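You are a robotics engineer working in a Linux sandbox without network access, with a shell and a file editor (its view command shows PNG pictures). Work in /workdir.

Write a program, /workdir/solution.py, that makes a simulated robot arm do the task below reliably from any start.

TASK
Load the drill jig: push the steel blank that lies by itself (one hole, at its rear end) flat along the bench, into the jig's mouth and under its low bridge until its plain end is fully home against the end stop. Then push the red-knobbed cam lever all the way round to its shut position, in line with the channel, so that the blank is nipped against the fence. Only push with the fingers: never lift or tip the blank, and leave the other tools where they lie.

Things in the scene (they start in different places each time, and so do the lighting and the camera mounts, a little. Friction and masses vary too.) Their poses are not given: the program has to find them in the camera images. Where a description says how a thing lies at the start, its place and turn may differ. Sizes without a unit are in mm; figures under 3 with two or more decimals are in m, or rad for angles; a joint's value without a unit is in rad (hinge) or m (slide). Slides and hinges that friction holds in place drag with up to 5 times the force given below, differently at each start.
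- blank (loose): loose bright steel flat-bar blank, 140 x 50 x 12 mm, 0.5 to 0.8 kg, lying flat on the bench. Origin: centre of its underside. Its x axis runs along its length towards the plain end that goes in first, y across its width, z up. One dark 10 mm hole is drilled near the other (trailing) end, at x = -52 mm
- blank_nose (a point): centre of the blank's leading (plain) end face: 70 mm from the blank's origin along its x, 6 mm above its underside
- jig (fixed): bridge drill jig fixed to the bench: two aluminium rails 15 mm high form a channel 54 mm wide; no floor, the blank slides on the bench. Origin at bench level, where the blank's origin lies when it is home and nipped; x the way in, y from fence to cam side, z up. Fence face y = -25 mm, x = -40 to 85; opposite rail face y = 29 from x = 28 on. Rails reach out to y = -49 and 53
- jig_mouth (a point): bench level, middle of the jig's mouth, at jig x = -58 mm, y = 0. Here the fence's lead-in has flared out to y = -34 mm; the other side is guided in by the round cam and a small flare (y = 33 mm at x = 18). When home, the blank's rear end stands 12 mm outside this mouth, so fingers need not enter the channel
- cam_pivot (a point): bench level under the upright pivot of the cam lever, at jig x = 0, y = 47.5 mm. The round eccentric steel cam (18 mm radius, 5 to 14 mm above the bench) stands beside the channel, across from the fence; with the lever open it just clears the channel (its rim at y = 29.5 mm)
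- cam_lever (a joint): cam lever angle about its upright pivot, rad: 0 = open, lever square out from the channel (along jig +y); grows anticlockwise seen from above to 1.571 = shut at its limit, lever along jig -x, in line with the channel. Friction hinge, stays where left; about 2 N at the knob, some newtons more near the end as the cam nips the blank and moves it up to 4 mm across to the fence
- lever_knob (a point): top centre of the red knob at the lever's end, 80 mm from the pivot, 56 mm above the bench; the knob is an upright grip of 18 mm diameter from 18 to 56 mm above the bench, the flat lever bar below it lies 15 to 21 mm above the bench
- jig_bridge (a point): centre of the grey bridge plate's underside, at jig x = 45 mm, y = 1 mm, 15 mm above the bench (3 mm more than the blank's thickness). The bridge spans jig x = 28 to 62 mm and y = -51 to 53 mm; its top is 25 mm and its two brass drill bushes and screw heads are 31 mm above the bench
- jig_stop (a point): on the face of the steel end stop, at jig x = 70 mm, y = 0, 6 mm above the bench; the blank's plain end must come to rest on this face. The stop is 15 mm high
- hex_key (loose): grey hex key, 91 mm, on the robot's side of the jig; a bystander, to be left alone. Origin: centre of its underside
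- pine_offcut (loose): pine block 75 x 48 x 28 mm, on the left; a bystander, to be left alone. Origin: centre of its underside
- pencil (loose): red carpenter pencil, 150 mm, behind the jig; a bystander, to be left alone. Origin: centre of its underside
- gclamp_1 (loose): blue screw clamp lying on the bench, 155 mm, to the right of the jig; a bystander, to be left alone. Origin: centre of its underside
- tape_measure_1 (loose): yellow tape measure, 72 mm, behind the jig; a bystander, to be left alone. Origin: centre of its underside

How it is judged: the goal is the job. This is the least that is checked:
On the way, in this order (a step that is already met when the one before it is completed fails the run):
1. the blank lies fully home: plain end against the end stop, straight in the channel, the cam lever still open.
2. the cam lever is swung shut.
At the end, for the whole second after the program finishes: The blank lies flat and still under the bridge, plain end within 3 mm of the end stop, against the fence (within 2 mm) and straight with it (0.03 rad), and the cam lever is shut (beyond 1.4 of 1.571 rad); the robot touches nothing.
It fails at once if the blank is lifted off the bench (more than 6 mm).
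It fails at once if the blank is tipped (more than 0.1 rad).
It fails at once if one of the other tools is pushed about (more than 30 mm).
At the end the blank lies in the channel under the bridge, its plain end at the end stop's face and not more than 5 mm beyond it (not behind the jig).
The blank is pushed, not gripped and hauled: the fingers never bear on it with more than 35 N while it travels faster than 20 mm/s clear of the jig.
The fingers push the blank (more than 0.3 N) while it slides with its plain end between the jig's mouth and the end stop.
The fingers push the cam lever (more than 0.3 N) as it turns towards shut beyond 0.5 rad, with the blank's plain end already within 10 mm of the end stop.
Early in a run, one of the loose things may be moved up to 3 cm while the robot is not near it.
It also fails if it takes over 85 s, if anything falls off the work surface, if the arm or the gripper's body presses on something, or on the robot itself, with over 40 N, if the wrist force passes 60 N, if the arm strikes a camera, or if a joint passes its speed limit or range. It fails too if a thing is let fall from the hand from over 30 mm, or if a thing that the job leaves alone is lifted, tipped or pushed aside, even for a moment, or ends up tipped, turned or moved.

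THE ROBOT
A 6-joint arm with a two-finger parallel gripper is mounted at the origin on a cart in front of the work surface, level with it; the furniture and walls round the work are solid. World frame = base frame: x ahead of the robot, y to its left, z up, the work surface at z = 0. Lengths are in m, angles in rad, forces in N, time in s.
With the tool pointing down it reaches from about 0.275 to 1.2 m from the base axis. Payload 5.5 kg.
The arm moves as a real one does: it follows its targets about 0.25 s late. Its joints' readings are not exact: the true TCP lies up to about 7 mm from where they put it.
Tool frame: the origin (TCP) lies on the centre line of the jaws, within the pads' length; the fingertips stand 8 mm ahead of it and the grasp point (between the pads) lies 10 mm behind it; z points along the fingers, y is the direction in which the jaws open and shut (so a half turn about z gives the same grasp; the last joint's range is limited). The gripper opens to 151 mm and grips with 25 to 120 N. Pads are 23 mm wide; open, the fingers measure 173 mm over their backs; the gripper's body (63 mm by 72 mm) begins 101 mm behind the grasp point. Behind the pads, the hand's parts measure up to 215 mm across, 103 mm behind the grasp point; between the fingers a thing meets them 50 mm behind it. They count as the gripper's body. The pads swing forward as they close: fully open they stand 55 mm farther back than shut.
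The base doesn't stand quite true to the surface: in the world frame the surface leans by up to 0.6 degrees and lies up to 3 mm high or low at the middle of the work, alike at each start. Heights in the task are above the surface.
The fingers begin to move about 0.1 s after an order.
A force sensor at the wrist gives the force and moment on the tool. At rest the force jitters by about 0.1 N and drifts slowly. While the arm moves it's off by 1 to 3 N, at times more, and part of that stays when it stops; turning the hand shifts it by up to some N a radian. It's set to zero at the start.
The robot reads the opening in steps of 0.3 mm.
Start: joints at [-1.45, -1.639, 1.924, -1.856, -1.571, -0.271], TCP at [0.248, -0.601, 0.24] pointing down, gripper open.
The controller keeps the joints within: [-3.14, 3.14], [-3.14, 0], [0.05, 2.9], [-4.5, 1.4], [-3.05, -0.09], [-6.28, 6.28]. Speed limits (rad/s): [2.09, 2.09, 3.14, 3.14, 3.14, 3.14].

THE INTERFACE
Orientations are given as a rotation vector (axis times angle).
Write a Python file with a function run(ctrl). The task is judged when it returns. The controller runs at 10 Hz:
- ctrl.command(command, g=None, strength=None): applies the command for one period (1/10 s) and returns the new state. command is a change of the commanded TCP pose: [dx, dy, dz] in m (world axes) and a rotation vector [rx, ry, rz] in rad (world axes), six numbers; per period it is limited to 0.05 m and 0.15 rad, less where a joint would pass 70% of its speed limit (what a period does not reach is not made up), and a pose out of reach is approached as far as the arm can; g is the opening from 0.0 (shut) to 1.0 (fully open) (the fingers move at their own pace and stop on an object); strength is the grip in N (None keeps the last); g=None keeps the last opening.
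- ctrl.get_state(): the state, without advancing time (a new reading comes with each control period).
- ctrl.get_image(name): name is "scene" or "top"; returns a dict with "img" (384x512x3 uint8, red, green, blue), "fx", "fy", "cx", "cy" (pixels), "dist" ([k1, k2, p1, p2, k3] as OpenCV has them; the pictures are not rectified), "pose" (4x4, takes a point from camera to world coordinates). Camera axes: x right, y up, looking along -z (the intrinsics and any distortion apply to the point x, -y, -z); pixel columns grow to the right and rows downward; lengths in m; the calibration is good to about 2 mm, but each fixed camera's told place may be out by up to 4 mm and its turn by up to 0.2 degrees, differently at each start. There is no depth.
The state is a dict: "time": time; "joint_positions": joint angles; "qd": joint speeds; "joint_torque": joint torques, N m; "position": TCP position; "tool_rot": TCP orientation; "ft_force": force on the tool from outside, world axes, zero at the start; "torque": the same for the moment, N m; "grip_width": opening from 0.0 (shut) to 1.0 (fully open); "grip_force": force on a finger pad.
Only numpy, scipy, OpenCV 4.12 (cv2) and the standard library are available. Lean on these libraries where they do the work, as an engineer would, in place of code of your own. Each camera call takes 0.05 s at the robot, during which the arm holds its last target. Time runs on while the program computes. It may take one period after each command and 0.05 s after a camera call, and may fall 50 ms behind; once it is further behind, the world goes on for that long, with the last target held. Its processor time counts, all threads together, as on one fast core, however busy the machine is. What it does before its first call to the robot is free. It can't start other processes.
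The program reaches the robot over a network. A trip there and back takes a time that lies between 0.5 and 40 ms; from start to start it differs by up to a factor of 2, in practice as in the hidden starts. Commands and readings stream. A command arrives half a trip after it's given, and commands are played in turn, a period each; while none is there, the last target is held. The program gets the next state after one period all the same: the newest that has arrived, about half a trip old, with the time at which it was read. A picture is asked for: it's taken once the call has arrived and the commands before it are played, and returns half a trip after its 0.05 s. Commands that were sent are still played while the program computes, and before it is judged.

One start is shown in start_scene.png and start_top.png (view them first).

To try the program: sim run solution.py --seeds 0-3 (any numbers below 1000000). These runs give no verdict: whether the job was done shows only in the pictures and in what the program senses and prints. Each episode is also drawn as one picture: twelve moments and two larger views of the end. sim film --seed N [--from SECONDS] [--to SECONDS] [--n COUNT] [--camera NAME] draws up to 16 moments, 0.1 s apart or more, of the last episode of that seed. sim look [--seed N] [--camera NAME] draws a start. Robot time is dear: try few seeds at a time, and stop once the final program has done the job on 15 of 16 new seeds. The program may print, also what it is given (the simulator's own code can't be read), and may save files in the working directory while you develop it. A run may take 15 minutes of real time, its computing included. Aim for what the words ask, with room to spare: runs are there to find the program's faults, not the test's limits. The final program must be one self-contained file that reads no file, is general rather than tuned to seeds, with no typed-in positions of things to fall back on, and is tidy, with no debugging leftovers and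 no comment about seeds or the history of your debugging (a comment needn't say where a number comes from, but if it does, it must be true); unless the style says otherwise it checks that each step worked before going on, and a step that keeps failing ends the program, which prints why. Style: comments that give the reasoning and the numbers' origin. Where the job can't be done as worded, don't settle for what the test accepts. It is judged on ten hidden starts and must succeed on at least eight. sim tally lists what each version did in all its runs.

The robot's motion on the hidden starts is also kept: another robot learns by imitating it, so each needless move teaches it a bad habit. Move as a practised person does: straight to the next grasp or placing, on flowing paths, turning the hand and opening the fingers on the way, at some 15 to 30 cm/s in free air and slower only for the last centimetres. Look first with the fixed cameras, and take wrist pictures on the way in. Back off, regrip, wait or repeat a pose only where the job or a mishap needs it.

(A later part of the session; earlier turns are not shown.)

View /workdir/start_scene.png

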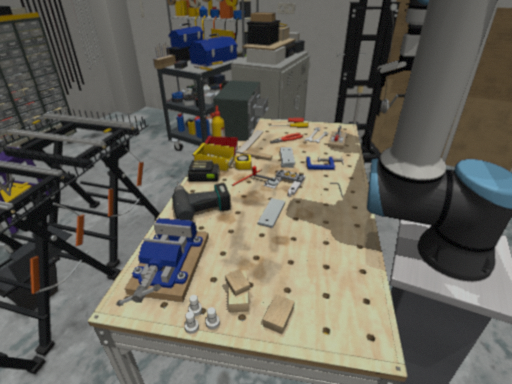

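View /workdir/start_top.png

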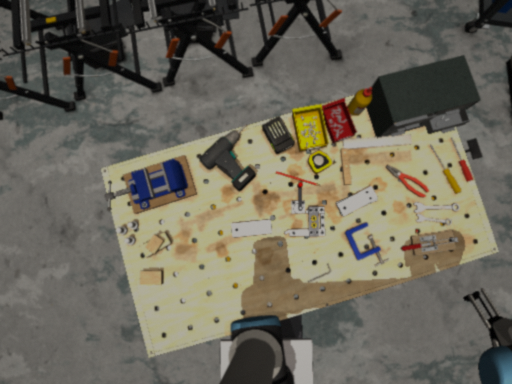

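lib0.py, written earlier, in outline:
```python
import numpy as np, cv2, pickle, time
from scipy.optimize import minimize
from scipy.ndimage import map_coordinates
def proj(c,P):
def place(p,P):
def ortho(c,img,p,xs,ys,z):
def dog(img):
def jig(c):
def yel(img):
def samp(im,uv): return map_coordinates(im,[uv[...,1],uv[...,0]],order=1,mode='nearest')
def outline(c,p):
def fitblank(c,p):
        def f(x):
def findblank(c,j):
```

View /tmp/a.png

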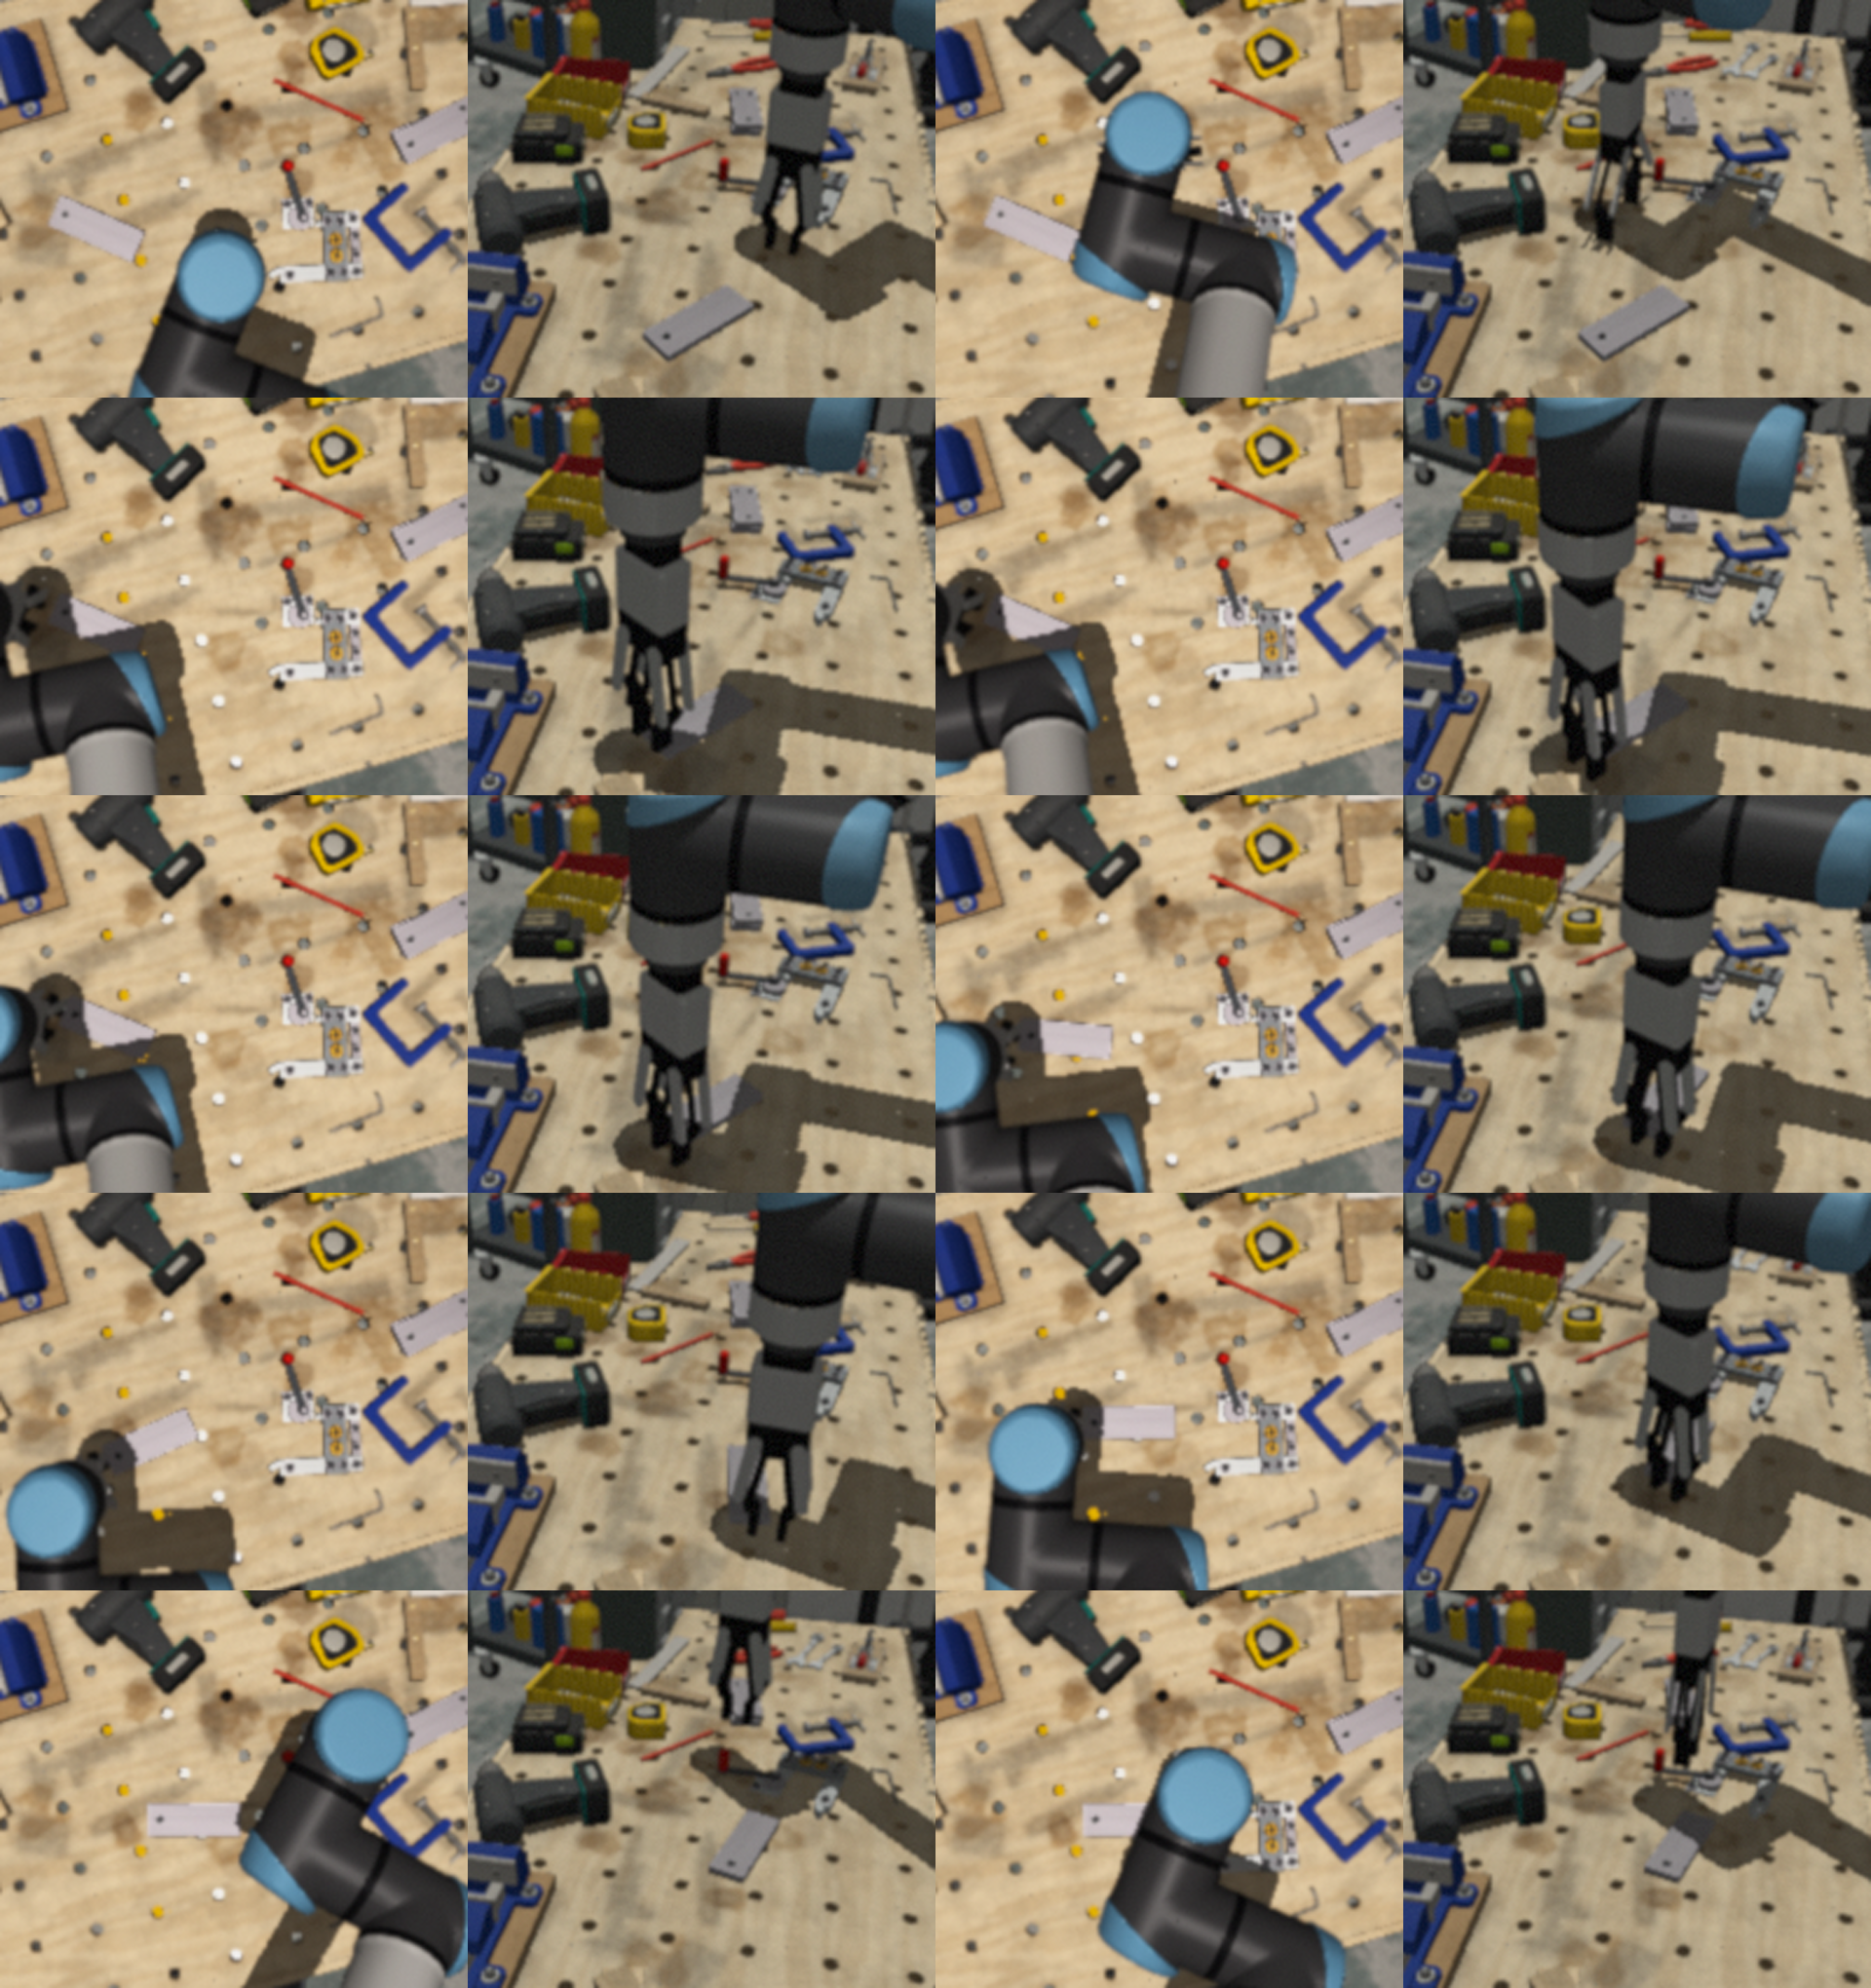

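```bash
cd /workdir; python3 - <<'E'
from lib0 import *
from scipy.spatial.transform import Rotation as Ro
np.set_printoptions(linewidth=200,suppress=True)
L,I=pickle.load(open('data/ex1.pkl','rb'))
p=np.array([ 0.4603299,0.19858498,-1.98353863])
for d in I:
    s=d['st'];R=Ro.from_rotvec(s['tool_rot']).as_matrix(); h=np.array([*s['position'][:2],np.arctan2(R[1,0],R[0,0])])
    if d['tag'] in('contact','arc'): p=place(h,[.0815,0,0]); p[2]=h[2]
    p,sc=fitblank(d['top'],p); q,s2=fitblank(d['scene'],p+[.004,-.002,0])
    print(d['tag'],p.round(4),round(sc,2),(rel(h,p)*[1e3,1e3,57.3]).round(1),((q-p)*[1e3,1e3,57.3]).round(1),round(s2,2))
E
```

```text
start [ 0.4603  0.1986 -1.9835] 0.62 [-657.8  501.3  -46.1] [ 4.2 -2.  -0.5] 0.5
mouth [ 0.4813  0.1907 -1.993 ] 0.61 [-184.1   47.3  -26.6] [ 4.1 -2.5  0. ] 0.48
wide [ 0.4822  0.1926 -1.9909] 0.51 [-102.   186.  -116.5] [ 3.3 -4.3 -0. ] 0.49
hover [ 0.4813  0.1904 -1.992 ] 0.47 [96.8 15.6 -1.6] [ 3.9 -0.9 -1.1] 0.41
pre [ 0.4809  0.1905 -2.0016] 0.48 [98.9 19.7 -0.8] [ 4.3 -0.2 -0.1] 0.35
contact [ 0.4752  0.1746 -1.9684] 0.53 [86.  21.1  1.1] [ 3.3 -0.6  0.2] 0.33
arc [ 0.4421  0.1402 -1.7053] 0.08 [87.3  9.8  3.4] [8.9 1.1 1.7] 0.17
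arc [ 0.4217  0.0836 -1.2098] 0.07 [102.    3.4  10.3] [ 2.5 -7.1  8.9] 0.04
arc [ 0.4075  0.0766 -1.7039] 0.04 [ 72.8 -34.4  12.1] [-5.4 28.6  3.2] 0.03
lever [ 0.4055  0.0824 -1.5189] 0.08 [-228.6 -160.7    1.2] [ 8.9 22.3  2.3] 0.04
lever2 [ 0.4073  0.0828 -1.4802] 0.07 [-101.6  129.3  -87.1] [  9.8 -10.   -6.5] 0.0
```

```bash
cd /workdir; python3 - <<'E'
from lib0 import *
from scipy.spatial.transform import Rotation as Ro
np.set_printoptions(linewidth=200,suppress=True)
L,I=pickle.load(open('data/ex1.pkl','rb'))
r=[.086,.021,0.02]
for d in I[5:9]:
    s=d['st'];R=Ro.from_rotvec(s['tool_rot']).as_matrix(); h=np.array([*s['position'][:2],np.arctan2(R[1,0],R[0,0])])
    p=place(h,[r[0],r[1],0]); p[2]=h[2]+r[2]
    p,sc=max((fitblank(d['top'],p+[0,0,a]) for a in(-.15,0,.15)),key=lambda t:t[1]); r=rel(h,p)
    print(d['tag'],p.round(4),round(sc,2),(r*[1e3,1e3,57.3]).round(1))
E
```

```text
contact [ 0.4752  0.1746 -1.9689] 0.53 [86.1 21.1  1.1]
arc [ 0.4585  0.1389 -1.6742] 0.54 [85.5 26.2  5.1]
arc [ 0.4495  0.1086 -1.1569] 0.52 [82.4 35.2 13.3]
arc [ 0.4773  0.0408 -1.5823] 0.49 [82.9 43.3 19.1]
```

```bash
cd /workdir; cat > ob.py <<'E'
from lib0 import *
import sys
c0=pickle.load(open('data/s0.pkl','rb'))['top']
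def load(s):
    if s<18: return pickle.load(open(f'data/s{s}.pkl','rb'))['top']
    c=dict(c0); c['img']=cv2.imread(f'looks/top_{s}.png')[...,::-1].copy(); return c
def clutter(img):
    f=cv2.GaussianBlur(img.astype(np.float32),(0,0),.5)+6
    L=np.log(f); lum=L.mean(2); y=(L[...,0]+L[...,1])/2-L[...,2]; r=L[...,0]-L[...,1]
    w=np.s_[180:280,170:330]; l0,y0,r0=[np.median(a[w]) for a in(lum,y,r)]
    solid=((lum<l0-.55)&(y<.12))|(y<-.2)|(r>r0+.4)|(y>y0+.65)
    n,lab,st,_=cv2.connectedComponentsWithStats(solid.astype(np.uint8))
    big=np.hypot(st[:,2],st[:,3])>17; big[0]=False
    ridge=cv2.morphologyEx(lum,cv2.MORPH_BLACKHAT,np.ones((5,5),np.uint8))
    line=0*ridge
    for a in np.arange(0,np.pi,np.pi/16):
        k=np.zeros((13,13),np.uint8); d=np.array([np.cos(a),np.sin(a)])*5.4
        cv2.line(k,tuple(np.round(6-d).astype(int)),tuple(np.round(6+d).astype(int)),1)
        line=np.maximum(line,cv2.morphologyEx(ridge,cv2.MORPH_OPEN,k))
    return big[lab],line>.11
if __name__=='__main__':
  ims=[]
  for s in range(int(sys.argv[1]),int(sys.argv[1])+24):
    img=load(s)['img']; a,b=clutter(img); o=img.copy(); o[b]=(0,255,0); o[a]=(255,0,255)
    ims.append(cv2.resize(o[150:300,130:350,::-1],None,fx=2.2,fy=2.2,interpolation=0))
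  cv2.imwrite('/tmp/a.png',np.vstack([np.hstack(ims[i*4:i*4+4]) for i in range(6)]))
E
python3 ob.py 6
```

View /tmp/a.png

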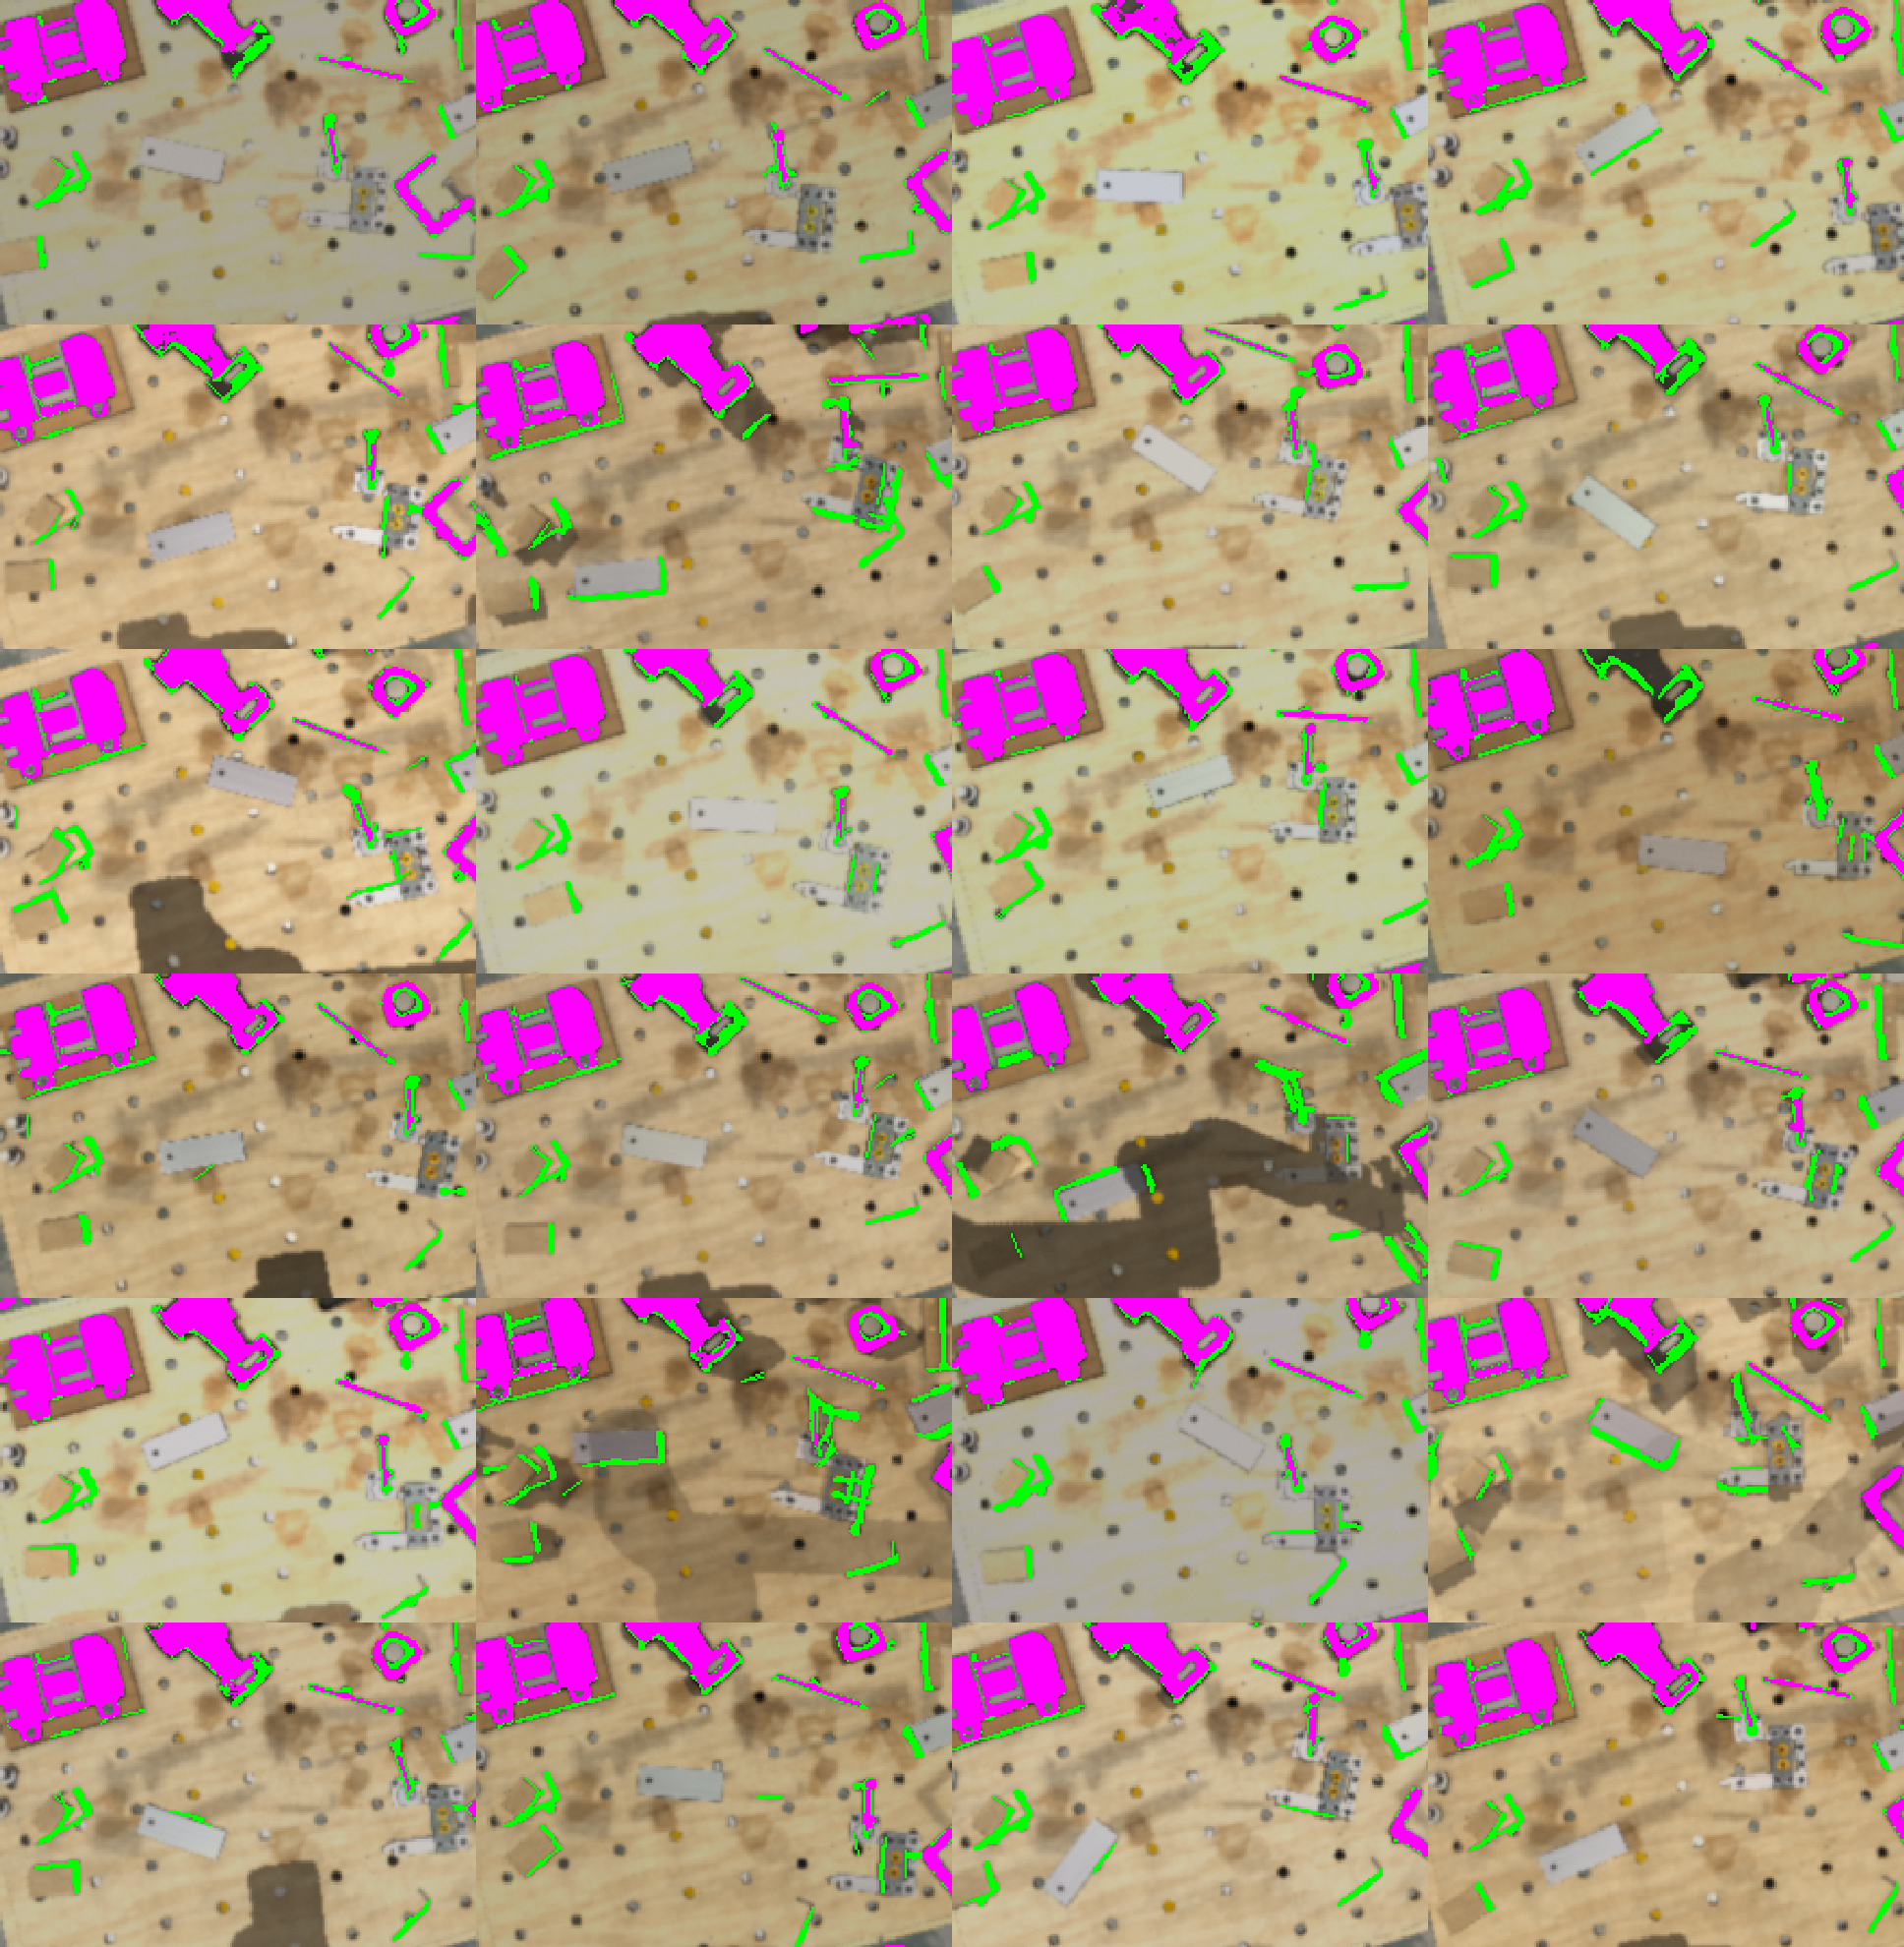

